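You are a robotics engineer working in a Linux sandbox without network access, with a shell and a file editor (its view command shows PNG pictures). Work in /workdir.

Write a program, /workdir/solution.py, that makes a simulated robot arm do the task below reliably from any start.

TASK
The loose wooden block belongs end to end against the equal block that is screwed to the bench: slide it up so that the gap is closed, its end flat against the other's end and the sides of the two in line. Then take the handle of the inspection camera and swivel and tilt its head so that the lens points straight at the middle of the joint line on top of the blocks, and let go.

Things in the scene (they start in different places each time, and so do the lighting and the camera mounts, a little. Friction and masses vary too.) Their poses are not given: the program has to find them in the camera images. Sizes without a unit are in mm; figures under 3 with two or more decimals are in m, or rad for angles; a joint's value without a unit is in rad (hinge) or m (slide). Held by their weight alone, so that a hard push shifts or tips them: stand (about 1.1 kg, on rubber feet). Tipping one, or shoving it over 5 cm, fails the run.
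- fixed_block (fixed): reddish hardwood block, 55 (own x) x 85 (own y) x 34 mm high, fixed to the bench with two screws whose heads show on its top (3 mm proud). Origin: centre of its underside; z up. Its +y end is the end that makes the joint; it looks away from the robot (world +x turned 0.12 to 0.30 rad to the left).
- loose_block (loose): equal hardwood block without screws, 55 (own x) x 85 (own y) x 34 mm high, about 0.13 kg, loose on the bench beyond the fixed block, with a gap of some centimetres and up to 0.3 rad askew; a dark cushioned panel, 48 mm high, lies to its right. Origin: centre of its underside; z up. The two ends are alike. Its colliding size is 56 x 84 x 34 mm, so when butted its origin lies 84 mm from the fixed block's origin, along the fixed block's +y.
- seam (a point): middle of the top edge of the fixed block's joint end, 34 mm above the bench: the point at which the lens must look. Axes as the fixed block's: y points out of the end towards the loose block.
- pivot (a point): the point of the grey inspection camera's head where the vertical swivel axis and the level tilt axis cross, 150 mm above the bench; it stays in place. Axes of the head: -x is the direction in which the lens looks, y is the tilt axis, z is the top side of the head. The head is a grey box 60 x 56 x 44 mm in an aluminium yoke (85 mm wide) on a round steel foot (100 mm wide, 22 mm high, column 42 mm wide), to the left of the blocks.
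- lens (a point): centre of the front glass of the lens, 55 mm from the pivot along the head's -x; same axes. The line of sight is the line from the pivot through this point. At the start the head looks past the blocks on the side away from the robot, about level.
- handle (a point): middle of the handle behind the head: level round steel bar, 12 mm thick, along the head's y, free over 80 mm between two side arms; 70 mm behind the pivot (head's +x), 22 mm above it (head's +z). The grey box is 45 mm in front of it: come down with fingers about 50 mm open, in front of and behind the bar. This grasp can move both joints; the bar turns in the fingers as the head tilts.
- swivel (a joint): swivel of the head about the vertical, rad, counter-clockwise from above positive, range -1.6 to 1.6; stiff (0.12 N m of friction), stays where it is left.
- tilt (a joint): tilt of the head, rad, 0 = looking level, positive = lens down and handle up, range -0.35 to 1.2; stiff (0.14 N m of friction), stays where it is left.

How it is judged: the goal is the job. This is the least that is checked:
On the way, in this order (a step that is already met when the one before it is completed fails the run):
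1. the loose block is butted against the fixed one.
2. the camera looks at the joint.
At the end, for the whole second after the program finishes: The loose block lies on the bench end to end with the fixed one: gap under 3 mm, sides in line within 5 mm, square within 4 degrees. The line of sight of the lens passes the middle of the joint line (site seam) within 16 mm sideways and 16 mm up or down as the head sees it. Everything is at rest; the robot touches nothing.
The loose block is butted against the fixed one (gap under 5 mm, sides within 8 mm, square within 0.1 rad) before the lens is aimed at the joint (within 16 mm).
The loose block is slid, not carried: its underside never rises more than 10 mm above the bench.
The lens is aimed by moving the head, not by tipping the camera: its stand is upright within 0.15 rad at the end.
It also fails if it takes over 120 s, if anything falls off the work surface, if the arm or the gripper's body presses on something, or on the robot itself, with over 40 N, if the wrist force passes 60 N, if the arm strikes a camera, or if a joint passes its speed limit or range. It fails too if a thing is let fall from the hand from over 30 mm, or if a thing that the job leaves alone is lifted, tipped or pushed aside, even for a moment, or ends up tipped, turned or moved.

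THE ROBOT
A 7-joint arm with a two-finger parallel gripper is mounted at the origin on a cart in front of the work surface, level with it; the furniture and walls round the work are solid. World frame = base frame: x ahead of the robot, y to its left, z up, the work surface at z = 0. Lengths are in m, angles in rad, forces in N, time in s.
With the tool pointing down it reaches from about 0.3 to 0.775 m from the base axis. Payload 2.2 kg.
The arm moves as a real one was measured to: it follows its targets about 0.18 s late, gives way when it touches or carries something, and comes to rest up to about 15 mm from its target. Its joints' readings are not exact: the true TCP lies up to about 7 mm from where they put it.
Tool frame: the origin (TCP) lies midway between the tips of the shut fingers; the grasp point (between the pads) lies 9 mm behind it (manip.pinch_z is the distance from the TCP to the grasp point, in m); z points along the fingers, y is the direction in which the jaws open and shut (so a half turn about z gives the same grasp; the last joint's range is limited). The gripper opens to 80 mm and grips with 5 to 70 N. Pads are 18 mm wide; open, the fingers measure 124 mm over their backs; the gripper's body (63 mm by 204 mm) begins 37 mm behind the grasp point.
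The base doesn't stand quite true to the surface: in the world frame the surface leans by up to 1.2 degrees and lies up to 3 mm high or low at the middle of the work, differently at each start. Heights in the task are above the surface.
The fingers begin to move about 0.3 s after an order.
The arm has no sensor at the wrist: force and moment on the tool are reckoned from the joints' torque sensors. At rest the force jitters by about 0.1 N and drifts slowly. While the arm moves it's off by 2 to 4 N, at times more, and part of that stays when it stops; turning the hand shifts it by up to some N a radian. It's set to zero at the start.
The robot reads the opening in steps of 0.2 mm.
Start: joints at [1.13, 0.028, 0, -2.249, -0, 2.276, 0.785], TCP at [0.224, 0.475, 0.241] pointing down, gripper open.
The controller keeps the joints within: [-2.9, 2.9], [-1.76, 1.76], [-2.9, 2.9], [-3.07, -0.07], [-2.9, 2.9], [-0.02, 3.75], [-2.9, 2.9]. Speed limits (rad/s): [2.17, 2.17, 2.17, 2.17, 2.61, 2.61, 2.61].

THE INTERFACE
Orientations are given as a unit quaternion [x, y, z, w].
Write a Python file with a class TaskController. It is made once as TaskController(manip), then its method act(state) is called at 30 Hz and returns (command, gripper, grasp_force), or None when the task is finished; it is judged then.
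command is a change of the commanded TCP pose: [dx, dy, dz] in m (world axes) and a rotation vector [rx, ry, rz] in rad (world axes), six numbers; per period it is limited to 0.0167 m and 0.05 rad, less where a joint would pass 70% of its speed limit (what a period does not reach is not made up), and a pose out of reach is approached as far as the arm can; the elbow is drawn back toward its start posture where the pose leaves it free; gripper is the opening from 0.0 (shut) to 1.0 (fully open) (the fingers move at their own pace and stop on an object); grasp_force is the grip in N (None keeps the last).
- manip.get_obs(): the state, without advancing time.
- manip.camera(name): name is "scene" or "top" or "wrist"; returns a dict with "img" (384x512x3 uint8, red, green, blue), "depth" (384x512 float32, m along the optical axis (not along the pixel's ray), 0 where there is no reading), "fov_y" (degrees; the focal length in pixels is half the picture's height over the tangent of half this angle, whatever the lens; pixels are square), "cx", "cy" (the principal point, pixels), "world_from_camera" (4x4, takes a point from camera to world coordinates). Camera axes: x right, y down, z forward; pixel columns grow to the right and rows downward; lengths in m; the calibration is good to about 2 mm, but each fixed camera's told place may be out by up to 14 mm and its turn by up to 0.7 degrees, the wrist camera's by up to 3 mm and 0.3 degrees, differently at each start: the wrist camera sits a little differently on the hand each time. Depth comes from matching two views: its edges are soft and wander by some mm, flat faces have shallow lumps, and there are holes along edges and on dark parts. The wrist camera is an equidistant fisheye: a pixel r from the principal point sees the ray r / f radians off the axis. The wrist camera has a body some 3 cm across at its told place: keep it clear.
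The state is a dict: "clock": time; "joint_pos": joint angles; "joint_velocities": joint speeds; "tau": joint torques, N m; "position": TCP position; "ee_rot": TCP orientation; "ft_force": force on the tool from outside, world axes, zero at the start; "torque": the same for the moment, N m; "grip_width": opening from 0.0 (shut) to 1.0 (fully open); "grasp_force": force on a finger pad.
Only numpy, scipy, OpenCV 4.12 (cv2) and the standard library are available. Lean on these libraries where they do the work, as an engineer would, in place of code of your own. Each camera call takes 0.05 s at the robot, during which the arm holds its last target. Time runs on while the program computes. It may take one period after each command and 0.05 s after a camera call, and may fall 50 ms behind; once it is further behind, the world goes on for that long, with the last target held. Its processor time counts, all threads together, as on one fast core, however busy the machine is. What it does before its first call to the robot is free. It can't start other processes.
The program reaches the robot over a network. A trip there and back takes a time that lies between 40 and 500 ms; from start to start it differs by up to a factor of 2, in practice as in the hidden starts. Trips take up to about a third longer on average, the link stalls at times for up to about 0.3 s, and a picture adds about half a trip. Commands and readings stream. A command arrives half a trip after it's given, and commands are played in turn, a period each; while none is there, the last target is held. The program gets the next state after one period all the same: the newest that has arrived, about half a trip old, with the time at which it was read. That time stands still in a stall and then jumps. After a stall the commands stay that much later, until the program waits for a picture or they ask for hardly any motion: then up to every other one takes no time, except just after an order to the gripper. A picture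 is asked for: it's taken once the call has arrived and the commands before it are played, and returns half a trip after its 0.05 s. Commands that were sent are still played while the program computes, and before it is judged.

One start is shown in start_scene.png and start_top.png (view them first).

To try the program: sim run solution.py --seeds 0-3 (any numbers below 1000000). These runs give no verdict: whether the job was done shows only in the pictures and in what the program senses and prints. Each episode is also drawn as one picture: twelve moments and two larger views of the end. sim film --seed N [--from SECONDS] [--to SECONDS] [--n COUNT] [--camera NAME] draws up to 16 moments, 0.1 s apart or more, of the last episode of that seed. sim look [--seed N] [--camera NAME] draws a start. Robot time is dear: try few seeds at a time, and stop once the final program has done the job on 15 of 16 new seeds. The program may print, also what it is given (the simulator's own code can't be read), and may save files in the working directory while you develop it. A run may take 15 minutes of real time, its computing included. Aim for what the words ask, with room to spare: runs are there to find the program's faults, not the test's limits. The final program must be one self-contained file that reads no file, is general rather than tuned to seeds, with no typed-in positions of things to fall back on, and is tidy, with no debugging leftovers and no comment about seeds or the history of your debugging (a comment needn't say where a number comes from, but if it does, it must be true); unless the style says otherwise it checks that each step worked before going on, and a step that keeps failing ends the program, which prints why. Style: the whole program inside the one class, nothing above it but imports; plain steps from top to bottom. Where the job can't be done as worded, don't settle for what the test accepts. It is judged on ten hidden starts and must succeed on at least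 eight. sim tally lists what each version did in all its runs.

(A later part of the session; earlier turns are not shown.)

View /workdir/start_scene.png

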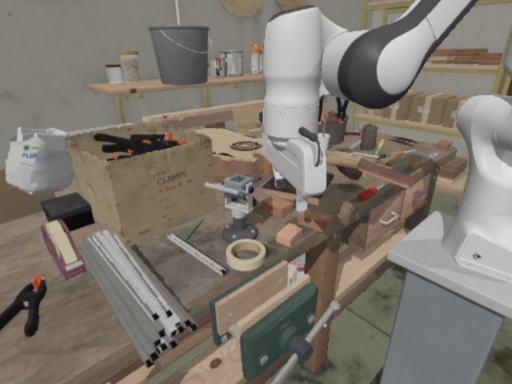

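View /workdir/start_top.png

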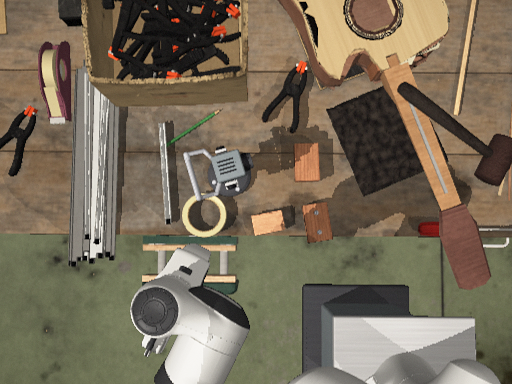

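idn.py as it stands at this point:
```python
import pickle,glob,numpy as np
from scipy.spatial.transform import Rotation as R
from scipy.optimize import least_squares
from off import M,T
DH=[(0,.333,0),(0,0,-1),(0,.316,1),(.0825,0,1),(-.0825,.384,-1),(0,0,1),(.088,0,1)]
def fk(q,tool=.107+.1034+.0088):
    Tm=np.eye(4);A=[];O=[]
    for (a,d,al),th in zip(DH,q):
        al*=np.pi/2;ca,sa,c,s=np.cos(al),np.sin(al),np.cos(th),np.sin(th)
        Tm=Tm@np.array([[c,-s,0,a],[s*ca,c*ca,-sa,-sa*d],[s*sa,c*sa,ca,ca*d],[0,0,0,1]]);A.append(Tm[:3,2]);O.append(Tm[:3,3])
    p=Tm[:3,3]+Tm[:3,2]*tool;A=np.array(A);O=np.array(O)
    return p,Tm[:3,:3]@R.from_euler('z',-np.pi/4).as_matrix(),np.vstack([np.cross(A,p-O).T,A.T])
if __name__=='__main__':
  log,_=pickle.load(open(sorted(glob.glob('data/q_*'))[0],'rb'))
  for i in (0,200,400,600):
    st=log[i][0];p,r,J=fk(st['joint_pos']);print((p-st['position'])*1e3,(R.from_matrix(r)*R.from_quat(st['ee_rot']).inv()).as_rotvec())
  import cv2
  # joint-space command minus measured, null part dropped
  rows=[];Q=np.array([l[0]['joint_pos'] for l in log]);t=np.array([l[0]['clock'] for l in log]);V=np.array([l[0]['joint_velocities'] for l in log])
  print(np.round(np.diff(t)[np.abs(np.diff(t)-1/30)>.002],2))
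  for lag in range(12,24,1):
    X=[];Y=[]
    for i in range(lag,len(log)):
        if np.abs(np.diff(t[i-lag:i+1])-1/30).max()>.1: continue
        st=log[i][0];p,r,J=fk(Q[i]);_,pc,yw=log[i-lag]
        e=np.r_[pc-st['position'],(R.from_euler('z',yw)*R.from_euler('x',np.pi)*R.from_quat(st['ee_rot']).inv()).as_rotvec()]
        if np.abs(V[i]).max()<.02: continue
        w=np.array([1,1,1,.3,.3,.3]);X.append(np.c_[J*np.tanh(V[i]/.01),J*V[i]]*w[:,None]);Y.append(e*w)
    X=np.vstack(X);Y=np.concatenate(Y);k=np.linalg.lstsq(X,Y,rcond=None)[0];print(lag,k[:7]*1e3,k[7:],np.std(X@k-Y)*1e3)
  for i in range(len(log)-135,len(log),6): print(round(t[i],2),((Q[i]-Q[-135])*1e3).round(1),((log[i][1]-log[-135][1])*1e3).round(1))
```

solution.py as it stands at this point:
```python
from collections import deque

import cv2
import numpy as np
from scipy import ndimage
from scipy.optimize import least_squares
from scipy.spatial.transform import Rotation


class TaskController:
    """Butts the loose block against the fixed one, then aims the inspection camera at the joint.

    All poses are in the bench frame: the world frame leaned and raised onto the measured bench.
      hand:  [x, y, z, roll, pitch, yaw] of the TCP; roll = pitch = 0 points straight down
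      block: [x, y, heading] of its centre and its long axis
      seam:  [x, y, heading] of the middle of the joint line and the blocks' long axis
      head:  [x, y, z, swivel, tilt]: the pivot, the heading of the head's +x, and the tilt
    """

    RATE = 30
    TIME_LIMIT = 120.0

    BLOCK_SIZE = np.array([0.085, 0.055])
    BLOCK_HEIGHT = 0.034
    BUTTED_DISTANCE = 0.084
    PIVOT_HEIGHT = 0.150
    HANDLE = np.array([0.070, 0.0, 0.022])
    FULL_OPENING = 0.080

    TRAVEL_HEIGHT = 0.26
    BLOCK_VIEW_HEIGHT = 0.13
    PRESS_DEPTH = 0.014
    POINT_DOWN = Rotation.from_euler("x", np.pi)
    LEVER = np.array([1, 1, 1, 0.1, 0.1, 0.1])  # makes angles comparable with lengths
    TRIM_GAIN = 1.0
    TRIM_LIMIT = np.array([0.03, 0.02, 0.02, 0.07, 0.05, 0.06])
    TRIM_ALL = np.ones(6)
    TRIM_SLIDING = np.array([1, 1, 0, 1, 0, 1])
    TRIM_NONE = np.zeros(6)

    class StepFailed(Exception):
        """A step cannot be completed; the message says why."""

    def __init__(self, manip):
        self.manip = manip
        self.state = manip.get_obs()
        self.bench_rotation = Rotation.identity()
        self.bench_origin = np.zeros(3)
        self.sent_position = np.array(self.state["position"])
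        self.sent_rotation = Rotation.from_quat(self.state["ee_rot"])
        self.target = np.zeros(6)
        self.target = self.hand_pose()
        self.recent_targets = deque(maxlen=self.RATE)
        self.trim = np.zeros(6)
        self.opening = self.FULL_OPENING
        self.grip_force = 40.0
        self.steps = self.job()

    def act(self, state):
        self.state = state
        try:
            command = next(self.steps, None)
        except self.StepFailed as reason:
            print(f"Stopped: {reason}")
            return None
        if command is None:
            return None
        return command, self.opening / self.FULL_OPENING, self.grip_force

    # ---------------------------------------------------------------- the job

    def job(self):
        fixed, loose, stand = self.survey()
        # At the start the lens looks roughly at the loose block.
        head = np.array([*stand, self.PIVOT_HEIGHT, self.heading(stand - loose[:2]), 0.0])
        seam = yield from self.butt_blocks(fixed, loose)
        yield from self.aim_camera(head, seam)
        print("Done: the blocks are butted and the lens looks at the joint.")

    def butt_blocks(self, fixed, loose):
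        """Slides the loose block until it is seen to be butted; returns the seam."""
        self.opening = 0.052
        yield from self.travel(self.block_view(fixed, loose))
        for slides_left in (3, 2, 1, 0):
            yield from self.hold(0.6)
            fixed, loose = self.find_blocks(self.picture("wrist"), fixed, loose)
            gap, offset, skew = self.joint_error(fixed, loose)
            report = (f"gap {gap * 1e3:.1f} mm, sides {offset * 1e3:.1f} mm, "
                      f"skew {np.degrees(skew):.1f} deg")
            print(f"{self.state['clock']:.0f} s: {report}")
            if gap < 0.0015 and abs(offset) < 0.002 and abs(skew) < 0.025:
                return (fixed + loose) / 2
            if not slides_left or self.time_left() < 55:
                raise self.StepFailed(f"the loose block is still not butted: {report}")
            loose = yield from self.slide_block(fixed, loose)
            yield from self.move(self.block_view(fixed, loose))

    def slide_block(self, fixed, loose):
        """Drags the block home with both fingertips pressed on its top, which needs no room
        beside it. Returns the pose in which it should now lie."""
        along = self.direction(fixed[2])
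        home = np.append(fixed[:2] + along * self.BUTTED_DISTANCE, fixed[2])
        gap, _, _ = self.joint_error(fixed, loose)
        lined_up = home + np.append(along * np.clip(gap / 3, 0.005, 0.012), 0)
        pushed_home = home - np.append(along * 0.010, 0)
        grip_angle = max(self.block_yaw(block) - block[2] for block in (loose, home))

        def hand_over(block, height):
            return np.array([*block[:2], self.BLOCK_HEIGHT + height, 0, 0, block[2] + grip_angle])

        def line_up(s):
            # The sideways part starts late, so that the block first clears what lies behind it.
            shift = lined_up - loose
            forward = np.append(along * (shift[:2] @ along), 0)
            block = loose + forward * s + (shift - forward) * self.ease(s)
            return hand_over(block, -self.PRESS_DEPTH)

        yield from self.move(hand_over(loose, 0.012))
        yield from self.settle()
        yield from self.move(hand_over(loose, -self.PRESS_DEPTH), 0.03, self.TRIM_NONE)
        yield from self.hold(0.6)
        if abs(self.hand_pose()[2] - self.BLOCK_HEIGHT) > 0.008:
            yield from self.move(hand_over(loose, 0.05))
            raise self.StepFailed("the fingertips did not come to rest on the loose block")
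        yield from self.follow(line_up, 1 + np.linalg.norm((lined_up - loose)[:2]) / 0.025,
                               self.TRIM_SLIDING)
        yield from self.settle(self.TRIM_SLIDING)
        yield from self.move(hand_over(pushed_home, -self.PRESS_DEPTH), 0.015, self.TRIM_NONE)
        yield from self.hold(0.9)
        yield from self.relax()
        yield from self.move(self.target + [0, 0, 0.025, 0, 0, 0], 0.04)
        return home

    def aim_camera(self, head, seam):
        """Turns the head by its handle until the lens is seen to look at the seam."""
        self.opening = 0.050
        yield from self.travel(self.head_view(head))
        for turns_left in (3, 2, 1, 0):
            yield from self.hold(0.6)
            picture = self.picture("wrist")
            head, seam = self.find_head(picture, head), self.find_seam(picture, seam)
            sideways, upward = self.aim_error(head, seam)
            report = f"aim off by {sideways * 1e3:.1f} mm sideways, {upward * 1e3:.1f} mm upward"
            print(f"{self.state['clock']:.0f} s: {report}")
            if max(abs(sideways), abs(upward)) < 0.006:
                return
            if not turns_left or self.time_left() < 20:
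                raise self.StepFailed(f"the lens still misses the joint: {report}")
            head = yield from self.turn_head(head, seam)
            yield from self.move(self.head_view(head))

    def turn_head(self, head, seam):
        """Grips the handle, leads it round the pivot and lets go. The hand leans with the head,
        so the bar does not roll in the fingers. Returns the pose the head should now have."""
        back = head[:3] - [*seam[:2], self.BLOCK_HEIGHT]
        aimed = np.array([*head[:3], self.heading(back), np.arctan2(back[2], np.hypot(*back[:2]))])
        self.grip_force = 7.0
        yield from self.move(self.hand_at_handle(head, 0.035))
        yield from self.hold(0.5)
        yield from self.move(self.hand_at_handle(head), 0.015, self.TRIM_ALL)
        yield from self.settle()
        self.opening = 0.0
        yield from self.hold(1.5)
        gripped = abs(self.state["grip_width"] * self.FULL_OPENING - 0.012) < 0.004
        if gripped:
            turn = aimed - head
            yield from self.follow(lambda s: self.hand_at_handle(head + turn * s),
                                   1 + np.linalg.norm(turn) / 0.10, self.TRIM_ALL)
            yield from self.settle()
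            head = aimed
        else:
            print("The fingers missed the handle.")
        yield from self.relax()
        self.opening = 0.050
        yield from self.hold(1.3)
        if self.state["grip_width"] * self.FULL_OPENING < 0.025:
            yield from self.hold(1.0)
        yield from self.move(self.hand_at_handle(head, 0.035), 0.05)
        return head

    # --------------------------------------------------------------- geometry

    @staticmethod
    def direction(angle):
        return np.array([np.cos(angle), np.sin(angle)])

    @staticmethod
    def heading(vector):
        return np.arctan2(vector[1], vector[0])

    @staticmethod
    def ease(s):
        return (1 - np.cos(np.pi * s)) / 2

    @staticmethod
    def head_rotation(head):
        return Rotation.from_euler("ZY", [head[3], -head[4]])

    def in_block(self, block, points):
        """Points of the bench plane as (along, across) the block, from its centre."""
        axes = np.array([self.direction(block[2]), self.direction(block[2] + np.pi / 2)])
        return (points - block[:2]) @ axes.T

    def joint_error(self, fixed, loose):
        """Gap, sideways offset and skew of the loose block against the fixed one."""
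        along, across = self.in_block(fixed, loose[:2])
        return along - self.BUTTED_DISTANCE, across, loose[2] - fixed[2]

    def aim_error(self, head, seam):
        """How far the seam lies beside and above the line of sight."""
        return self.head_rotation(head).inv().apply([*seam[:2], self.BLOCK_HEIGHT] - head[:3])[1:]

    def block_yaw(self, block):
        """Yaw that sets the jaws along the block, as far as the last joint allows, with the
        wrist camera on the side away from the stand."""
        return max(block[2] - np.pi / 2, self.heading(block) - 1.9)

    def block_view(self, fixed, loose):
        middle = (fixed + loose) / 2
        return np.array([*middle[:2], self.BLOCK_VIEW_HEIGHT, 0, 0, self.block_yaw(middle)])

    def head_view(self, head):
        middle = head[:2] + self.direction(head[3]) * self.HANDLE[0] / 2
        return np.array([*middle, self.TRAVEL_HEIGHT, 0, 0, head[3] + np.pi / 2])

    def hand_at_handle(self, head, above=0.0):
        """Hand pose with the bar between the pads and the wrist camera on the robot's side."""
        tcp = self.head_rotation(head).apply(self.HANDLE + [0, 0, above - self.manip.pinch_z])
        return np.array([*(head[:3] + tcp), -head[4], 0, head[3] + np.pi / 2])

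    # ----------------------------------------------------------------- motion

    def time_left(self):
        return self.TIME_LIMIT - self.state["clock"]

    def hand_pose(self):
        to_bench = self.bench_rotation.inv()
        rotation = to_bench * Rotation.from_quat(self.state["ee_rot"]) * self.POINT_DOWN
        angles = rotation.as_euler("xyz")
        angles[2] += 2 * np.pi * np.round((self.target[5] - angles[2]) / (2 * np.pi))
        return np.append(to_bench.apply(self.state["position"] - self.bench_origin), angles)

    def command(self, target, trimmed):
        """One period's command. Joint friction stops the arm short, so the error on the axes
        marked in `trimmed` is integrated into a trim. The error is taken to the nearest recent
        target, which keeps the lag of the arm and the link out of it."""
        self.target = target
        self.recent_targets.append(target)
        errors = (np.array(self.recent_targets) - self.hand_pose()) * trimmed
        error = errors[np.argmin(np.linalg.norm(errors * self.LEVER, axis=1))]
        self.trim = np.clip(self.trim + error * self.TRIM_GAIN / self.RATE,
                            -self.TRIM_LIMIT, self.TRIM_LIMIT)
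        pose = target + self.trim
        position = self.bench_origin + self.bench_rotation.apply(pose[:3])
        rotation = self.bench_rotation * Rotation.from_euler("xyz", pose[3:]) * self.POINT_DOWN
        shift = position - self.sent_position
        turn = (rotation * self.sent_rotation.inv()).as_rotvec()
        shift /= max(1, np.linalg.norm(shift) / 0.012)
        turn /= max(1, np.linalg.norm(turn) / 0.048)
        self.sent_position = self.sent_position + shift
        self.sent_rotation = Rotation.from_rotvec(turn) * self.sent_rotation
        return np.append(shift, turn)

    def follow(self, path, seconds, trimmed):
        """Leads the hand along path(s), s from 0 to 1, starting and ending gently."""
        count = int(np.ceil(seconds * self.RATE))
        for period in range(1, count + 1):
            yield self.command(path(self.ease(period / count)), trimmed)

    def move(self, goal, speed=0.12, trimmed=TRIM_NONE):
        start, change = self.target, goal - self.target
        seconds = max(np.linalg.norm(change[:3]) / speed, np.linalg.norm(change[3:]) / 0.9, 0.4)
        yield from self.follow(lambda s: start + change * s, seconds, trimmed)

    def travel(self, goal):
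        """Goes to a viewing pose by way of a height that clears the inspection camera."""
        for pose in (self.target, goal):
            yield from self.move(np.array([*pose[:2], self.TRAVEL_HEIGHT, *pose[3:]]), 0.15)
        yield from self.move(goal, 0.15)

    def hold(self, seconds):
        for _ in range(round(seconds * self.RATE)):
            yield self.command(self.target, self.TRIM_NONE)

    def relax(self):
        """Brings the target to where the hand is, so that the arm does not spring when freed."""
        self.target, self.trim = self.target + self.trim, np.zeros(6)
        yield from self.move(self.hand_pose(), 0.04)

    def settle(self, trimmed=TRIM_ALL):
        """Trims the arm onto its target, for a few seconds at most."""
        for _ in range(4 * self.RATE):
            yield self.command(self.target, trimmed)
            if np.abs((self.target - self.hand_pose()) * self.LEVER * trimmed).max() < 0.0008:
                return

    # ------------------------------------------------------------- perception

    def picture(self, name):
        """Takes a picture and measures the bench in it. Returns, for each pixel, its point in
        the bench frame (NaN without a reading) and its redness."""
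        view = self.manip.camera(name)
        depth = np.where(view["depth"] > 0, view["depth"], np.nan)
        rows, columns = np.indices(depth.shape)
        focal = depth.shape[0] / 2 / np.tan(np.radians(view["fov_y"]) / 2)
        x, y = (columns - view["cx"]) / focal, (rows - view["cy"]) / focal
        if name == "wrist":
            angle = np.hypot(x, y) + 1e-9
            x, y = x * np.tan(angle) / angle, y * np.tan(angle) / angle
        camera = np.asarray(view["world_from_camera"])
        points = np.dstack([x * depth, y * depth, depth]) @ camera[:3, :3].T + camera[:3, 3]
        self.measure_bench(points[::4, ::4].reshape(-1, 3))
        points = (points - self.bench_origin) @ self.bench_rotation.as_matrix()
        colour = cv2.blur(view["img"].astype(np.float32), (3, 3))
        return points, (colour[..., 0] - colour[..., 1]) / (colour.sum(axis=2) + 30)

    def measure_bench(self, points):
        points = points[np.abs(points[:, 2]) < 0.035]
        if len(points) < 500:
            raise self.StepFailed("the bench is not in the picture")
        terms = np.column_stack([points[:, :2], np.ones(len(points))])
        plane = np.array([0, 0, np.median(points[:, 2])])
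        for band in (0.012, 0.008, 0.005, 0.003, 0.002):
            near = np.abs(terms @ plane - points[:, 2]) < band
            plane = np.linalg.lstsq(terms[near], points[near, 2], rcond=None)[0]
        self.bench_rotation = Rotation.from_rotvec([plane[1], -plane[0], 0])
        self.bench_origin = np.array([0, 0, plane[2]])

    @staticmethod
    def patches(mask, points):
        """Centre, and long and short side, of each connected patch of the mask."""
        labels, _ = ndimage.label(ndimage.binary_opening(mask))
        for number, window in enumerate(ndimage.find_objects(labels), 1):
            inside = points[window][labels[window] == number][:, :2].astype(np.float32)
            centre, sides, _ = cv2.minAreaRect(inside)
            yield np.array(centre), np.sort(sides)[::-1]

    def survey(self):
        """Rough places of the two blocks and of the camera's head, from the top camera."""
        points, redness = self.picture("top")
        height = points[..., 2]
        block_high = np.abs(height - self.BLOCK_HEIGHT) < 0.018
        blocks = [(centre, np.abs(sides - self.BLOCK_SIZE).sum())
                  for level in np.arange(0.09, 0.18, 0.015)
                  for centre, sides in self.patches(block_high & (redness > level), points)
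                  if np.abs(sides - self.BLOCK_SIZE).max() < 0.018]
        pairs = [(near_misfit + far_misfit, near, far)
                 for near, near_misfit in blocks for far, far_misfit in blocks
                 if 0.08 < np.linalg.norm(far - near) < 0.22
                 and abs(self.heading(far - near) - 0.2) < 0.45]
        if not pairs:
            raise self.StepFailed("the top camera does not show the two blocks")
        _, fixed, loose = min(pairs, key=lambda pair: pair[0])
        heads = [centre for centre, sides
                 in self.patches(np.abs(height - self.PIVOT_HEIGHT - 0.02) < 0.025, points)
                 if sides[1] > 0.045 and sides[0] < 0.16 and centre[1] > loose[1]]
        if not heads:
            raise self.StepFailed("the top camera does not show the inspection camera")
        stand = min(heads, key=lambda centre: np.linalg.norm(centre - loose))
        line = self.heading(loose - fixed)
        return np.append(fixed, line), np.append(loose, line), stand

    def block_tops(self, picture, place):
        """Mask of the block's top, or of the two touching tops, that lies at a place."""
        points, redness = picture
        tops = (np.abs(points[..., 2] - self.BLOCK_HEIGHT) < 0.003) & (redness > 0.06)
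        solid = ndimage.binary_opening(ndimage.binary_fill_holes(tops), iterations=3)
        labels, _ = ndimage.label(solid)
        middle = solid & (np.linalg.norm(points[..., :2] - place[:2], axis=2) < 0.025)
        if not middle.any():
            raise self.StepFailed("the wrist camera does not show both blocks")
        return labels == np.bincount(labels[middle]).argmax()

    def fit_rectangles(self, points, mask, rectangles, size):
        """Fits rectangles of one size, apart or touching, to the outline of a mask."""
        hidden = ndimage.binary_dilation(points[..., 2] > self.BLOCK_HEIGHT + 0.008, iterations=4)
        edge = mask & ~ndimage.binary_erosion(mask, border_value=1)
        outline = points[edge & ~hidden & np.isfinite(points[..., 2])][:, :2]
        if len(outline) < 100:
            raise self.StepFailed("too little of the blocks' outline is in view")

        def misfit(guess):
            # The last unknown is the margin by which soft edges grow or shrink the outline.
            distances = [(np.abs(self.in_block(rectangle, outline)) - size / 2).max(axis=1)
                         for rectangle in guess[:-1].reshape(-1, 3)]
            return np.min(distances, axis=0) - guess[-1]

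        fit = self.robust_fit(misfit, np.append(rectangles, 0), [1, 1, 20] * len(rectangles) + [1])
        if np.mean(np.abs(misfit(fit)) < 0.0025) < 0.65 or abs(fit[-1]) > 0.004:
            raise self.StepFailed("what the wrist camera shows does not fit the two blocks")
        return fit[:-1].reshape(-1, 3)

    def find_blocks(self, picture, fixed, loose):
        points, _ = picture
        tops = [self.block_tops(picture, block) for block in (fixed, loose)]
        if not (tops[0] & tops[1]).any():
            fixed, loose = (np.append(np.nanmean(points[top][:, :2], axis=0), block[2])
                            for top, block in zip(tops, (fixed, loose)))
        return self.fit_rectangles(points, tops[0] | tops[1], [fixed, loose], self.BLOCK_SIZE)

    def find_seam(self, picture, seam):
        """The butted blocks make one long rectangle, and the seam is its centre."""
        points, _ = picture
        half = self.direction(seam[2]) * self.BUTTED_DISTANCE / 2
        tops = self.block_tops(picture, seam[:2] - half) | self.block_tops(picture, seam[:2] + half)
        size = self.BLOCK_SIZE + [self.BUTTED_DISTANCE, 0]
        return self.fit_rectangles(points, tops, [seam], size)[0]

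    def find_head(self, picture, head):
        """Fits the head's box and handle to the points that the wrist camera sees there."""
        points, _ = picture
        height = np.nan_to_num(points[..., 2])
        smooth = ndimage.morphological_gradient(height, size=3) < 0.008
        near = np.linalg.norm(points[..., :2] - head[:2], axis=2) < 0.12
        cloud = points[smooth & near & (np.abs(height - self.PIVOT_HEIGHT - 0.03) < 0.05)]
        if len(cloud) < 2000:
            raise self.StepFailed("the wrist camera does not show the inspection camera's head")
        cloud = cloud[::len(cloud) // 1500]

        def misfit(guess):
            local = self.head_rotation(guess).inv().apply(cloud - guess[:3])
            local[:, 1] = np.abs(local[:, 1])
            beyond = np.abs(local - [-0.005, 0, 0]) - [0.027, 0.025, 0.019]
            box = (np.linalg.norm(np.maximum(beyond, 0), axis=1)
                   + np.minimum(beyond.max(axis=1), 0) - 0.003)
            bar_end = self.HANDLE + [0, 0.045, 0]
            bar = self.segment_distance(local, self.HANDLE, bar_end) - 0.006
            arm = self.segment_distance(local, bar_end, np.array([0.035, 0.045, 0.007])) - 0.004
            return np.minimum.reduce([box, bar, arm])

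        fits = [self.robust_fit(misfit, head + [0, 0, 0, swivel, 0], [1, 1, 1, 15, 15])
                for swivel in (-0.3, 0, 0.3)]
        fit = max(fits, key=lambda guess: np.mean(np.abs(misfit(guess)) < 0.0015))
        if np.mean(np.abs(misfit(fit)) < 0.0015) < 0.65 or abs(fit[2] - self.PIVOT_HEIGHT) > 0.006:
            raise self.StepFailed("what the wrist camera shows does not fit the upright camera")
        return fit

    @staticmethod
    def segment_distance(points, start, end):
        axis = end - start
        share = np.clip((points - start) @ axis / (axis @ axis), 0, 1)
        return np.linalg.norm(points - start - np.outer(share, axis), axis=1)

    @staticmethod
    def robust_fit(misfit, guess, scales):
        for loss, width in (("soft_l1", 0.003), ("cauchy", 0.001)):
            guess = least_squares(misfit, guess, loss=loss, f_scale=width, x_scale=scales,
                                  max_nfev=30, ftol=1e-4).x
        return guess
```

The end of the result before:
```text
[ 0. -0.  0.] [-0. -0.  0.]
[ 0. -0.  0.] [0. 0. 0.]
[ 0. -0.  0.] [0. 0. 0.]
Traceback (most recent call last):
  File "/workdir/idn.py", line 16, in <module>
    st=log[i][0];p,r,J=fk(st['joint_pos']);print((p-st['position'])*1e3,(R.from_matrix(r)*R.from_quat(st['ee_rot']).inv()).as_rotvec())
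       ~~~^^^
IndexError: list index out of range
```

```bash
cd /workdir; sed -i 's/(0,200,400,600)/(0,200,400)/' idn.py; python3 idn.py
```

```text
[ 0. -0.  0.] [-0. -0.  0.]
[ 0. -0.  0.] [0. 0. 0.]
[ 0. -0.  0.] [0. 0. 0.]
[1.13 0.04 0.02 0.05 0.02 0.02 0.04 0.04 0.03 0.03 0.04 0.04 0.02 0.02 0.04 0.04 0.02 0.04 0.02 0.04 0.04 0.02 0.04 0.02 0.02 0.04 0.03 0.04 0.03
 0.04 0.04 0.02 0.04 0.04 0.03 0.04 0.02 0.04 0.03 0.71 0.04 0.02 0.04 0.02 0.02 0.04 0.03 0.04 0.03 0.04 0.02 0.04 0.03 0.04 0.03 0.04 0.03 0.04
 0.04 0.03 0.69 0.03 0.04 0.03 0.04 0.04 0.03 0.03 0.04 0.02 0.04 0.04 0.02 0.04 0.04 0.02 0.04 0.03 0.04 0.04 0.03 0.03 0.04 0.02 0.04 0.04 0.02
 0.03 0.04 0.03 0.04 0.04 0.02 0.04 0.03 0.02 0.04 0.03 0.04 0.04 0.03 0.03 0.04 0.02 0.04 0.69 0.03 0.04 0.03 0.04 0.04 0.03 0.04 0.03 0.03 0.05
 0.03 0.03 0.04 0.04 0.03 0.04 0.03 0.02 0.04 0.03 0.05 0.02 0.04 0.03 0.04 0.02 0.04 0.03 0.03 0.04 0.7  0.04 0.02 0.04 0.03 0.04 0.02 0.04 0.02
 0.02 0.04 0.04 0.02 0.04 0.03 0.69 0.04 0.02 0.04 0.03 0.04 0.04 0.02 0.04 0.03 0.04 0.02 0.04 0.03 0.02 0.04 0.04 0.02 0.04 0.03 0.04 0.04 0.02
 0.02 0.04 0.04 0.02 0.04 0.03 0.02 0.04 0.04 0.03 0.04 0.03 0.02 0.04 0.03 0.04 0.04 0.03]
12 [ 4.2188  3.1157  1.4652  5.6928 20.1908 11.7945 17.053 ] [0.1152 0.2647 0.2815 0.274  0.1362 0.2924 0.2353] 3.976638743095471
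13 [ 2.9454  2.4136  1.3076  5.0663 17.4495 10.9246 16.3664] [0.1097 0.2411 0.2291 0.2474 0.177  0.2659 0.2045] 3.5375804209381485
14 [ 1.9255  1.7862  1.2254  4.4915 15.027  10.095  15.858 ] [0.0993 0.2159 0.1786 0.2195 0.2082 0.2382 0.1729] 3.210354189977114
15 [ 1.1395  1.2354  1.1866  3.9724 12.9367  9.3194 15.52  ] [0.084  0.1892 0.1307 0.1904 0.2295 0.2093 0.1404] 2.9916644752000368
16 [ 0.5656  0.7602  1.1607  3.512  11.1858  8.6124 15.3407] [0.0641 0.1611 0.0862 0.1604 0.2407 0.1793 0.1073] 2.8655816125089295
17 [ 0.1849  0.3563  1.1268  3.1152  9.7775  7.9895 15.3022] [0.0398 0.1318 0.0455 0.1295 0.242  0.1484 0.0735] 2.80641744226502
18 [-0.0363  0.0181  1.0718  2.7827  8.8362  7.4763 15.3621] [0.0115 0.1015 0.0091 0.0979 0.2303 0.1166 0.0393] 2.782243922743016
19 [-0.0968 -0.2687  0.9868  2.5316  8.1441  7.1256 15.4822] [-0.0207  0.0705 -0.0229  0.0657  0.2121  0.0839  0.0049] 2.775192401491157
20 [ 0.0663 -0.5496  0.9644  2.3196  7.8984  6.8658 15.8386] [-0.0576  0.0392 -0.0511  0.0332  0.1814  0.0507 -0.0301] 2.770882716989016
21 [ 0.3136 -0.8198  0.8494  2.1318  7.6649  6.7554 16.159 ] [-0.0973  0.0077 -0.0741  0.0008  0.1518  0.0169 -0.065 ] 2.7676500698061077
22 [ 0.5697 -1.1829  0.5688  1.9718  8.2827  6.8662 16.3838] [-0.1389 -0.0233 -0.091  -0.0314  0.1    -0.0176 -0.0995] 2.770759836653342
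23 [ 0.7846 -1.6748  0.0889  1.7523  8.7636  7.1135 16.389 ] [-0.1814 -0.0533 -0.1018 -0.0631  0.0546 -0.0523 -0.1334] 2.801715104623403
18.86 [0. 0. 0. 0. 0. 0. 0.] [0. 0. 0.]
19.06 [-2.1 30.3  2.1  0.  -0.  29.   0. ] [0. 0. 0.]
19.26 [-3.5 35.8  3.6  0.   0.  34.8  0. ] [0. 0. 0.]
19.47 [-4.8 35.8  4.8 -0.  -0.  35.2  0. ] [0. 0. 0.]
19.66 [-5.9 35.8  5.9 -0.   0.  35.3  0. ] [0. 0. 0.]
20.52 [-9.3 35.8  9.1 -0.   0.  35.3  0. ] [1.5 1.5 0. ]
20.73 [-9.3 35.8  9.1  0.   0.  35.3  0. ] [2. 2. 0.]
20.93 [-9.4 35.8  9.2  0.   0.  35.3 -0. ] [2. 2. 0.]
21.12 [-9.4 35.8 10.1 -0.  -0.  35.6  0. ] [2. 2. 0.]
21.32 [-9.4 35.8 10.9  0.  -0.  35.8  0. ] [2.1 2.1 0. ]
21.52 [-9.7 35.8 11.3 -0.   0.  35.8  0. ] [4. 4. 0.]
21.72 [-10.4  35.8  11.9   0.   -0.   35.8   0. ] [4. 4. 0.]
21.92 [-10.9  35.8  12.5  -0.   -0.   35.9   0. ] [4. 4. 0.]
22.12 [-10.9  35.8  13.7   0.    0.   36.2   0. ] [4. 4. 0.]
22.32 [-10.9  35.8  14.1  -0.    0.   36.3   0. ] [5.5 5.5 0. ]
22.52 [-11.1  35.8  14.3  -0.    0.   36.3   0. ] [6. 6. 0.]
22.72 [-11.5  35.8  14.7   0.   -0.   36.3   0. ] [6. 6. 0.]
22.92 [-11.6  35.8  15.6   2.    0.   36.3  -0. ] [6. 6. 0.]
23.12 [-11.6  35.8  16.3   4.1   0.   36.3   0. ] [6.1 6.1 0. ]
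23.32 [-11.6  35.8  16.4   4.2   0.   36.3   0. ] [8. 8. 0.]
23.52 [-11.6  35.8  16.4   4.2  -0.   36.3   0. ] [8. 8. 0.]
23.72 [-11.7  35.9  16.7   4.7   0.   36.3   0. ] [8. 8. 0.]
23.93 [-11.7  38.2  17.9   9.5   0.   36.3   0.7] [8. 8. 0.]
```

```bash
cd /workdir; cat > idn2.py <<'E'
from idn import *
import cv2,sys
f=sorted(glob.glob('data/r_*'))[-1]
L,p,calls=pickle.load(open(f,'rb'));t=L[:,0];Q=L[:,27:34];C=L[:,1:7]+L[:,13:19];H=L[:,7:13]
lag=int(sys.argv[1]);D=[]
for i in range(len(L)):
    c=C[max(i-lag,0)];J=fk(Q[i])[2]
    e=np.r_[c[:3]-H[i,:3],(R.from_euler('xyz',c[3:])*R.from_euler('xyz',H[i,3:]).inv()).as_rotvec()]
    D.append(np.linalg.pinv(J)@e)
D=np.array(D);V=np.zeros_like(Q);V[2:-2]=(Q[4:]-Q[:-4])/(t[4:]-t[:-4]+1e-9)[:,None]
rows=[]
for j in range(7):
    im=np.full((190,1500,3),255,'u1');X=t/t[-1]*1499
    for k in range(-40,41,10):cv2.line(im,(0,95-2*k),(1500,95-2*k),(210,)*3 if k else (90,)*3)
    for k in range(0,90,10):cv2.putText(im,str(k),(int(k/t[-1]*1499),185),0,.4,(0,0,0))
    cv2.polylines(im,[np.c_[X,95-np.clip(D[:,j]*2000,-94,94)].astype('i4')],0,(0,0,255))
    cv2.polylines(im,[np.c_[X,95-np.tanh(V[:,j]/.005)*60].astype('i4')],0,(255,120,0));rows.append(im)
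cv2.imwrite('a.png',np.vstack(rows))
print(np.linalg.svd(fk(Q[300])[2])[2][-1],np.linalg.svd(fk(Q[1200])[2])[2][-1],Q[1200])
E
python3 idn2.py 20
```

View /workdir/a.png

```text
[-0.5532 -0.009   0.5147 -0.0044 -0.538   0.011   0.3733] [-0.5853  0.0179  0.6328 -0.0178 -0.426   0.0549  0.2682] [ 0.5938  0.455   0.0834 -1.8592  0.2354  2.4658 -1.8595]
```

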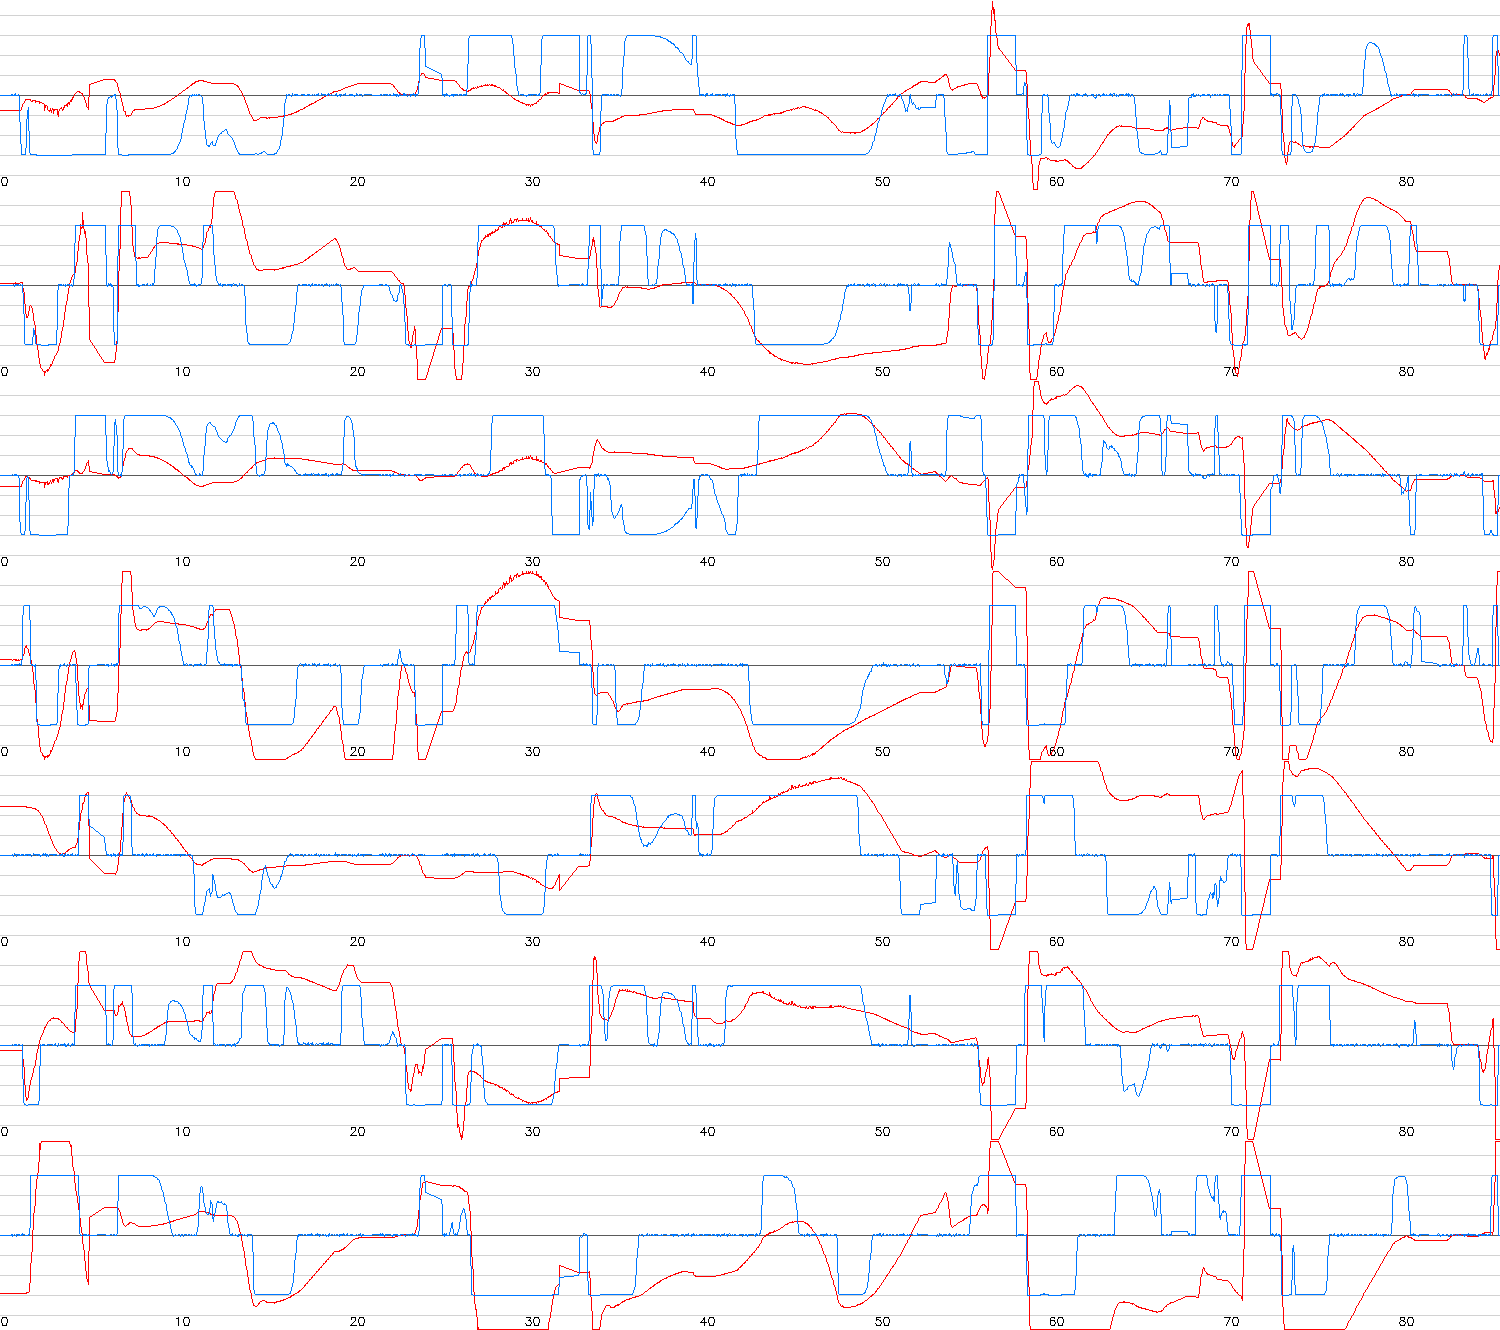

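```bash
cd /workdir; cat > arm.py <<'E'
from idn import *
Q0=np.array([1.13,.028,0,-2.249,0,2.276,.785])
KQ=np.array([40,30,50,25,35,25,10.]);KQD=np.array([4,6,5,5,3,2,1.])
def ik_seq(P,Rm,rate):
    q=Q0.copy();out=[]
    for p,r in zip(P,Rm):
        q=ik(q,p,r,rate);out.append(q)
    return np.array(out)
def ik(q,p,r,rate):
    for it in range(2):
        pc,rc,J=fk(q);Jp=np.linalg.pinv(J);E=r@rc.T
        q=q+Jp@np.r_[p-pc,(E[2,1]-E[1,2])/2,(E[0,2]-E[2,0])/2,(E[1,0]-E[0,1])/2]
        if it==0:q=q+(np.eye(7)-Jp@J)@(Q0-q)*rate
    return q
def step(q,qc,J,par,ext=0,dt=1/30):
    kx,kr,dx,f=par[0],par[1],par[2],par[3:10]
    K=J.T@(np.array([kx]*3+[kr]*3)[:,None]*J)+np.diag(KQ)
    D=J.T@(np.array([dx]*3+[2]*3)[:,None]*J)+np.diag(KQD)+K*dt
    b=K@(qc-q)+ext;v=np.linalg.solve(D,b)*0
    for it in range(25):
        for j in range(7):
            r=b[j]-D[j]@v+D[j,j]*v[j];v[j]=np.sign(r)*max(abs(r)-f[j],0)/D[j,j]
    return q+v*dt
if __name__=='__main__':
    log,_=pickle.load(open(sorted(glob.glob('data/q_*'))[0],'rb'))
    t=np.array([l[0]['clock'] for l in log]);Q=np.array([l[0]['joint_pos'] for l in log])
    t[0]=t[1]-1/30
    # command timeline: one period each, with holds at picture gaps
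    tt=np.arange(t[0],t[-1],1/30);idx=np.clip(np.searchsorted(t,tt+.012)-1,0,None)
    P=np.array([log[i][1] for i in idx]);Rm=[(R.from_euler('z',log[i][2])*R.from_euler('x',np.pi)).as_matrix() for i in idx]
    ok=np.abs(t[idx]-tt)<.03;Qm=np.array([np.interp(tt,t,Q[:,j]) for j in range(7)]).T;Js=[fk(q)[2] for q in Qm]
    cache={}
    def res(x):
        if x[11] not in cache:cache[x[11]]=ik_seq(P,Rm,x[11])
        C=cache[x[11]];C=np.array([np.interp(tt-x[10],tt,C[:,j]) for j in range(7)]).T
        q=Qm[0];o=[]
        for i in range(len(tt)):
            q=step(q,C[i],Js[i],x);e=q-Qm[i];o.append(np.r_[Js[i]@e*[1,1,1,.3,.3,.3],e*.03])
        return np.array(o)[ok].ravel()*1e3
    x=np.array([400,15,37,1,1,.8,1,.6,.4,.4,.5,.02]);r=least_squares(res,x,x_scale=x,diff_step=.01,max_nfev=12,loss='soft_l1',f_scale=1)
    print(r.x.round(3),r.fun.reshape(-1,13).std(0).round(2))
E
time python3 arm.py
```

```text
[332.045  21.382  12.675   0.198   0.696   0.797   1.137   0.94    0.462   0.368   0.551  -0.006] [1.07 1.17 1.77 2.06 1.37 1.6  3.51 0.16 3.35 0.09 1.34 0.1  0.89]

real	1m52.079s
user	1m54.445s
sys	0m0.196s
```

```bash
cd /workdir; sed -i 's/@(Q0-q)\*rate/@((Q0-q)*[0,0,1,0,0,0,0])*rate/; s/range(25)/range(12)/; s/1,1,.8,1,.6,.4,.4,.5,.02/.6,.8,.6,1.1,.8,.45,.37,.5,.05/' arm.py; time OMP_NUM_THREADS=1 python3 arm.py
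```

```text
[291.415  20.689  10.571   0.463   0.496   0.824   1.092   1.282   0.583   0.393   0.547   0.018] [1.21 1.03 1.62 0.62 0.67 0.33 0.14 0.13 0.16 0.13 0.05 0.11 0.06]
/workdir/arm.py:22: RuntimeWarning: overflow encountered in matmul
  r=b[j]-D[j]@v+D[j,j]*v[j];v[j]=np.sign(r)*max(abs(r)-f[j],0)/D[j,j]
/workdir/arm.py:22: RuntimeWarning: invalid value encountered in matmul
  r=b[j]-D[j]@v+D[j,j]*v[j];v[j]=np.sign(r)*max(abs(r)-f[j],0)/D[j,j]

real	1m8.630s
user	1m8.140s
sys	0m0.296s
```

```bash
cd /workdir; cat > fit2.py <<'E'
from arm import *
from multiprocessing import Pool
sets=[]
for f in sorted(glob.glob('data/r_*')):
    L,p,calls=pickle.load(open(f,'rb'));t=L[:,0].copy();t[0]=t[1]-1/30;t=np.maximum.accumulate(t)+np.arange(len(t))*1e-7;Q=L[:,27:34];C=L[:,1:7]+L[:,13:19];H=L[:,7:13]
    F=[fk(q) for q in Q];fl=R.from_euler('x',np.pi)
    Rb=R.from_matrix([a[1] for a in F])*(R.from_euler('xyz',H[:,3:])*fl).inv()
    P=np.array([a[0] for a in F])+Rb.apply(C[:,:3]-H[:,:3]);Rm=(Rb*R.from_euler('xyz',C[:,3:])*fl).as_matrix()
    tt=np.arange(t[0],t[-1],1/30);idx=np.clip(np.searchsorted(t,tt+.012)-1,0,None)
    Qm=np.array([np.interp(tt,t,Q[:,j]) for j in range(7)]).T
    contact=(H[idx,2]<.038)|(L[idx,25]<.5)|((tt>62)&(tt<68))|(tt>76)
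    ok=(np.abs(t[idx]-tt)<.03)&~contact
    Js=[fk(q)[2] for q in Qm];sp=np.array([np.linalg.norm(J@v*[1,1,1,.3,.3,.3]) for J,v in zip(Js,np.gradient(Qm,axis=0)*30)])
    sets.append((tt,ik_seq(P[idx],Rm[idx],.018),Qm,Js,ok,contact,1/(1+sp/.02)))
def one(a):
    k,x=a;tt,C,Qm,Js,ok,contact,w=sets[k];C=np.array([np.interp(tt-x[10+k],tt,C[:,j]) for j in range(7)]).T
    q=Qm[0];o=[]
    for i in range(len(tt)):
        q=Qm[i] if contact[i] else step(q,C[i],Js[i],x);e=q-Qm[i];o.append(np.r_[Js[i]@e*[1,1,1,.3,.3,.3],e*.03]*w[i])
    return np.array(o)[ok].ravel()*1e3
pool=Pool(4)
res=lambda x:np.concatenate(pool.map(one,[(k,x) for k in range(len(sets))]))
x=np.array([300,20,11,.46,.5,.82,1.09,1.28,.58,.39]+[.55]*len(sets));print(np.sqrt((res(x).reshape(-1,13)**2).mean(0)).round(2))
r=least_squares(res,x,x_scale=x,diff_step=.02,max_nfev=10,loss='soft_l1',f_scale=.5,bounds=(x*.3,x*4))
print(r.x.round(3),np.sqrt((r.fun.reshape(-1,13)**2).mean(0)).round(2))
E
time OMP_NUM_THREADS=1 python3 fit2.py
```

```text
[1.06 1.34 3.15 1.57 1.48 1.77 1.61 0.15 1.7  0.11 1.09 0.26 0.73]
[270.601  16.022  19.511   0.334   0.445   0.458   1.205   1.079   0.673   0.424   0.541   0.633   0.631   0.621] [0.91 1.26 3.13 1.54 1.28 1.52 1.62 0.13 1.7  0.1  1.11 0.26 0.73]

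real	1m36.612s
user	4m8.408s
sys	0m1.685s
```

```bash
cd /workdir; python3 - <<'E'
s=open('solution.py').read()
def rep(a,b,n=1):
    global s
    assert s.count(a)==n,(a,s.count(a));s=s.replace(a,b)
a=s.index("    LEVER = ");b=s.index("    class StepFailed")
s=s[:a]+'''    LEVER = np.array([1, 1, 1, 0.1, 0.1, 0.1])  # makes angles comparable with lengths

    # Link length, offset and twist of each joint (modified Denavit-Hartenberg), and the TCP.
    LINKS = ((0, 0.333, 0), (0, 0, -90), (0, 0.316, 90), (0.0825, 0, 90),
             (-0.0825, 0.384, -90), (0, 0, 90), (0.088, 0, 90))
    TOOL_LENGTH = 0.2192
    # Rough model of the arm's springs and dry friction, and of how late its readings follow.
    JOINT_STIFFNESS = np.diag([40, 30, 50, 25, 35, 25, 10])
    TOOL_STIFFNESS = np.diag([300, 300, 300, 18, 18, 18])
    JOINT_FRICTION = np.array([0.35, 0.4, 0.5, 1.0, 0.95, 0.5, 0.35])
    LAG = 0.7
    TRIM_GAIN = 0.6
    SLIP_GAIN = 1.0
    SLIP_SCALE = 0.002
    TRIM_LIMIT = np.array([0.025, 0.025, 0.015, 0.05, 0.05, 0.05])
    # Axes of the hand pose on which the measured error is fed back.
    ALL_AXES = np.ones(6)
    SLIDING_AXES = np.array([1, 1, 0, 1, 0, 1])
    NO_AXES = np.zeros(6)

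'''+s[b:]
s=s.replace("TRIM_ALL","ALL_AXES").replace("TRIM_SLIDING","SLIDING_AXES").replace("TRIM_NONE","NO_AXES")
rep("""deque(maxlen=self.RATE)
        self.trim = np.zeros(6)
""","""deque([self.target], maxlen=round(self.LAG * self.RATE))
        self.trim = np.zeros(6)
        self.slip = np.zeros(7)
""")
a=s.index("    def command(");b=s.index("        position = self.bench_origin")
s=s[:a]+'''    def jacobian(self):
        """Change of the hand pose with each joint angle."""
        origin, rotation, origins, axes = np.zeros(3), np.eye(3), [], []
        for (length, offset, twist), angle in zip(self.LINKS, self.state["joint_pos"]):
            origin = origin + rotation[:, 0] * length
            rotation = rotation @ Rotation.from_euler("XZ", [np.radians(twist), angle]).as_matrix()
            origin = origin + rotation[:, 2] * offset
            origins.append(origin)
            axes.append(rotation[:, 2])
        tcp = origin + rotation[:, 2] * self.TOOL_LENGTH
        unturn = Rotation.from_euler("z", -self.target[5])
        return np.hstack([np.cross(axes, tcp - np.array(origins)), unturn.apply(axes)]).T

    def friction_lead(self, motion):
        """How far the command must lead the hand to break the joints loose for a small motion."""
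        jacobian = self.jacobian()
        self.slip = np.clip(self.slip + np.linalg.pinv(jacobian) @ motion / self.SLIP_SCALE, -1, 1)
        stiffness = self.JOINT_STIFFNESS + jacobian.T @ self.TOOL_STIFFNESS @ jacobian
        return jacobian @ np.linalg.solve(stiffness, self.JOINT_FRICTION * self.slip)

    def command(self, target, axes):
        """One period's command: the target, a lead against friction, and a trim that integrates
        the remaining error on the given axes."""
        error = (self.recent_targets[0] - self.hand_pose()) * axes / self.RATE
        self.trim = np.clip(self.trim + error * self.TRIM_GAIN, -self.TRIM_LIMIT, self.TRIM_LIMIT)
        pose = target + self.trim + self.friction_lead(target - self.target + error * self.SLIP_GAIN)
        self.target = target
        self.recent_targets.append(target)
'''+s[b:]
s=s.replace("trimmed","axes")
rep('''        self.target, self.trim = self.target + self.trim, np.zeros(6)
        yield from self.move(self.hand_pose(), 0.04)
''','''        pose = self.hand_pose()
        self.trim, self.target = self.trim + self.target - pose, pose
        for _ in range(self.RATE // 2):
            self.trim, self.slip = self.trim * 0.75, self.slip * 0.75
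            yield self.command(pose, self.NO_AXES)
''')
rep("""        yield from self.move(self.hand_at_handle(head, 0.035))
        yield from self.hold(0.5)
        yield from self.move(self.hand_at_handle(head), 0.015, self.ALL_AXES)
""","""        yield from self.move(self.hand_at_handle(head, 0.025), 0.06)
        yield from self.hold(self.LAG)
        yield from self.settle(tolerance=0.002)
        yield from self.move(self.hand_at_handle(head), 0.015, self.ALL_AXES)
""")
rep("def settle(self, axes=ALL_AXES):","def settle(self, axes=ALL_AXES, tolerance=0.001):")
rep(".max() < 0.0008",".max() < tolerance")
rep("range(4 * self.RATE)","range(3 * self.RATE)")
rep("self.grip_force = 7.0","self.grip_force = 30.0")
s=s.replace("self.opening = 0.050","self.opening = self.HANDLE_OPENING")
rep("    POINT_DOWN =","    HANDLE_OPENING = 0.038\n    POINT_DOWN =")
rep("""        yield from self.move(hand_over(loose, 0.012))
        yield from self.settle()
""","""        yield from self.move(hand_over(loose, 0.012))
        yield from self.hold(self.LAG)
        yield from self.settle(tolerance=0.002)
""")
rep("""        yield from self.settle(self.SLIDING_AXES)
        yield from self.move(hand_over(pushed_home, -self.PRESS_DEPTH), 0.015, self.NO_AXES)
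        yield from self.hold(0.9)
""","""        yield from self.move(hand_over(pushed_home, -self.PRESS_DEPTH), 0.007, self.SLIDING_AXES)
        yield from self.hold(1.5, self.SLIDING_AXES)
""")
rep("np.clip(gap / 3, 0.005, 0.012)","0.012")
rep("        gap, _, _ = self.joint_error(fixed, loose)\n","")
rep("along * 0.010","along * 0.004")
rep("def hold(self, seconds):","def hold(self, seconds, axes=NO_AXES):")
rep("""            yield self.command(self.target, self.NO_AXES)
""","""            yield self.command(self.target, axes)
""")
open('solution.py','w').write(s)
E
cat > bench.py <<'E'
from arm import *
import sys,collections
from multiprocessing import Pool
np.set_printoptions(precision=1,suppress=True,linewidth=170)
def run(a):
    over,case=a;kind,delay,par,arg=case
    class C(T):pass
    for k,v in over.items():setattr(C,k,v)
    q=Q0.copy();qc=Q0.copy();pc,rc,_=fk(q);m=M()
    def st(q,g):
        p,r,_=fk(q);return dict(position=p,ee_rot=R.from_matrix(r).as_quat(),joint_pos=q,grip_width=g,clock=0)
    m.st=st(q,1);c=C(m)
    def job():
        if kind=='h':
            c.opening=.04;yield from c.travel(c.head_view(arg[0]));yield from c.hold(1.3);yield from c.turn_head(*arg)
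        else:
            yield from c.travel(c.block_view(*arg));yield from c.hold(1.3);yield from c.slide_block(*arg)
    c.steps=job();buf=collections.deque([m.st]*delay);out=[];anchor=None;n=0
    if kind=='b':blk=arg[1][:2].copy()
    while 1:
        r=c.act(buf.popleft());n+=1
        if r is None:break
        pc=pc+r[0][:3];rc=R.from_rotvec(r[0][3:]).as_matrix()@rc;qc=ik(qc,pc,rc,.018)
        for sub in range(4):
            p,rr,J=fk(q);F=np.zeros(6);F[2]=-.7
            if kind=='b':
                N=max(.034-p[2],0)*5000;F[2]+=N
                if N>0 and anchor is not None:
                    d=anchor-p[:2];f=d*3000;lim=.4*N
                    u=c.direction(arg[0][2]);gap=(blk-arg[0][:2])@u-.084
                    if gap<0:lim=.9*N
                    if np.linalg.norm(f)>lim:
                        f*=lim/np.linalg.norm(f);na=p[:2]+f/3000
                        if gap>=0 or (na-anchor)@u>0:blk+=na-anchor
                        anchor=na
                    F[:2]=f
                else:anchor=p[:2].copy()
            q=step(q,qc,J,par,J.T@F,1/120)
        buf.append(st(q,max(r[1],.15)))
        if kind=='h' and r[1]==0:
            bar=p+rr[:,2]*.0088-arg[0][:3];e=(R.from_matrix(rr)*T.POINT_DOWN).as_euler('xyz')
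            pv=p-R.from_euler('ZY',[e[2]-np.pi/2,e[0]]).apply([.07,0,.0132])-arg[0][:3];out.append(np.r_[pv*1e3])
            last=e
    if kind=='h':
        o=np.array(out);back=arg[0][:3]-[*arg[1][:2],.034]
        return np.r_[np.linalg.norm(o[0]),np.linalg.norm(o,axis=1).max(),np.linalg.norm(o[-30]),np.hypot(last[2]-np.pi/2-c.heading(back),-last[0]-np.arctan2(back[2],np.hypot(*back[:2])))*230,n/30]
    return np.r_[np.array(c.joint_error(arg[0],np.r_[blk,0])[:2])*1e3,n/30]
A=np.array;p1=[300,20,11,.46,.5,.82,1.09,1.28,.58,.39];p2=[270,16,19,.33,.445,.46,1.2,1.08,.67,.42]
H=[(A([.51,.37,.15,1.75,.09]),A([.438,.206,.27])),(A([.515,.364,.15,1.244,.59]),A([.437,.205,.27])),(A([.49,.39,.15,1.6,-.09]),A([.41,.19,.2]))]
B=[(A([.3776,.179,.147]),A([.51,.2,-.12])),(A([.369,.176,.23]),A([.486,.2155,.02])),(A([.3776,.18,.14]),A([.4612,.188,.126]))]
cases=[(k,d,p,a) for k,S in(('h',H),('b',B)) for a in S for d,p in((13,p1),(19,p2))]
if __name__=='__main__':
  with Pool(4) as P:
    for o in eval(sys.argv[1]):
        r=P.map(run,[(o,c) for c in cases]);print(o);h=A(r[:6]);b=A(r[6:])
        print('  grasp',h[:,0],'max',h[:,1],'end',h[:,2],'aim',h[:,3],'T',h[:,4].mean().round());print('  gap',b[:,0],'side',b[:,1],'T',b[:,2].mean().round())
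E
time OMP_NUM_THREADS=1 python3 bench.py "[{},dict(JOINT_FRICTION=np.zeros(7)),dict(SLIP_GAIN=0),dict(SLIP_GAIN=.3),dict(TRIM_GAIN=.3),dict(TRIM_GAIN=1.),dict(SLIP_SCALE=.006),dict(SLIP_SCALE=.0007,SLIP_GAIN=.3)]"
```

```text
{}
  grasp [0.9 1.2 0.8 0.9 0.7 1.2] max [2.6 1.9 1.4 1.6 1.5 1.4] end [1.3 1.4 0.6 1.3 1.2 0.9] aim [2.3 0.7 2.2 0.7 2.5 0.9] T 20.0
  gap [-0.  -0.1 -0.  -0.   1.   1.2] side [ 0.6  0.2  0.  -0.9  3.   2.8] T 16.0
{'JOINT_FRICTION': array([0., 0., 0., 0., 0., 0., 0.])}
  grasp [1.  1.8 1.  1.  2.8 2.9] max [3.2 3.9 2.4 2.6 4.8 6.1] end [0.9 0.5 1.1 1.7 1.  0.8] aim [2.3 0.2 2.2 2.2 3.  0.8] T 23.0
  gap [ 0.2 -0.   0.6 -0.   7.8  9.6] side [ 0.4  0.2 -0.4 -1.6  2.3  1.4] T 17.0
{'SLIP_GAIN': 0}
  grasp [0.7 0.5 0.7 1.  0.9 1.1] max [2.6 1.7 3.  2.7 1.2 2.2] end [1.3 1.4 0.4 1.  1.2 0.9] aim [2.3 0.6 1.7 0.6 2.6 0.9] T 20.0
  gap [-0.  -0.  -0.  -0.   1.6  3.2] side [ 1.1  0.9  1.  -0.5  2.1  1.7] T 16.0
{'SLIP_GAIN': 0.3}
  grasp [0.8 0.5 0.7 0.7 0.9 1.2] max [2.7 1.8 2.8 2.4 1.2 1.7] end [1.3 1.4 0.3 0.9 1.2 0.9] aim [2.3 0.7 1.7 0.6 2.6 0.9] T 20.0
  gap [-0.  -0.  -0.  -0.   1.   1.6] side [ 0.9  0.7  0.7 -0.9  2.6  2.3] T 16.0
{'TRIM_GAIN': 0.3}
  grasp [0.9 0.9 1.6 1.3 1.  1. ] max [2.6 1.8 1.9 1.4 1.6 1.7] end [0.9 1.3 0.7 0.8 1.2 0.5] aim [1.9 0.6 1.4 0.3 3.1 0.8] T 20.0
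  gap [1.1 0.2 1.4 0.8 4.9 7.2] side [ 0.9  1.1 -0.1  0.5  2.2  1.8] T 16.0
{'TRIM_GAIN': 1.0}
  grasp [1.  1.7 0.5 1.7 0.3 1. ] max [2.  1.9 1.7 2.2 1.4 1.2] end [1.2 1.4 0.6 0.8 0.9 0.7] aim [2.3 0.8 1.2 1.3 2.2 1. ] T 20.0
  gap [-0.  -0.  -0.  -0.  -0.  -0.1] side [ 0.2 -0.7 -0.2 -2.2  3.3  2.8] T 16.0
{'SLIP_SCALE': 0.006}
  grasp [0.7 0.4 0.7 0.7 1.  1.2] max [3.  2.4 2.  1.7 2.4 2. ] end [1.2 1.6 0.7 0.9 1.2 0.9] aim [2.3 0.6 1.8 0.7 2.6 0.9] T 20.0
  gap [-0.  -0.  -0.  -0.   0.9  0.8] side [ 0.6 -0.2  0.4 -1.1  2.   2.6] T 16.0
{'SLIP_SCALE': 0.0007, 'SLIP_GAIN': 0.3}
  grasp [0.8 0.7 1.  1.  0.9 0.8] max [2.2 2.  2.4 1.9 1.2 1.2] end [1.4 1.3 0.6 1.4 1.2 0.9] aim [2.3 0.7 1.9 0.8 2.6 0.9] T 20.0
  gap [-0.  -0.  -0.  -0.   1.   2.1] side [ 0.8  0.3  0.8 -0.9  2.9  2.7] T 16.0

real	1m32.428s
user	5m46.465s
sys	0m0.366s
```

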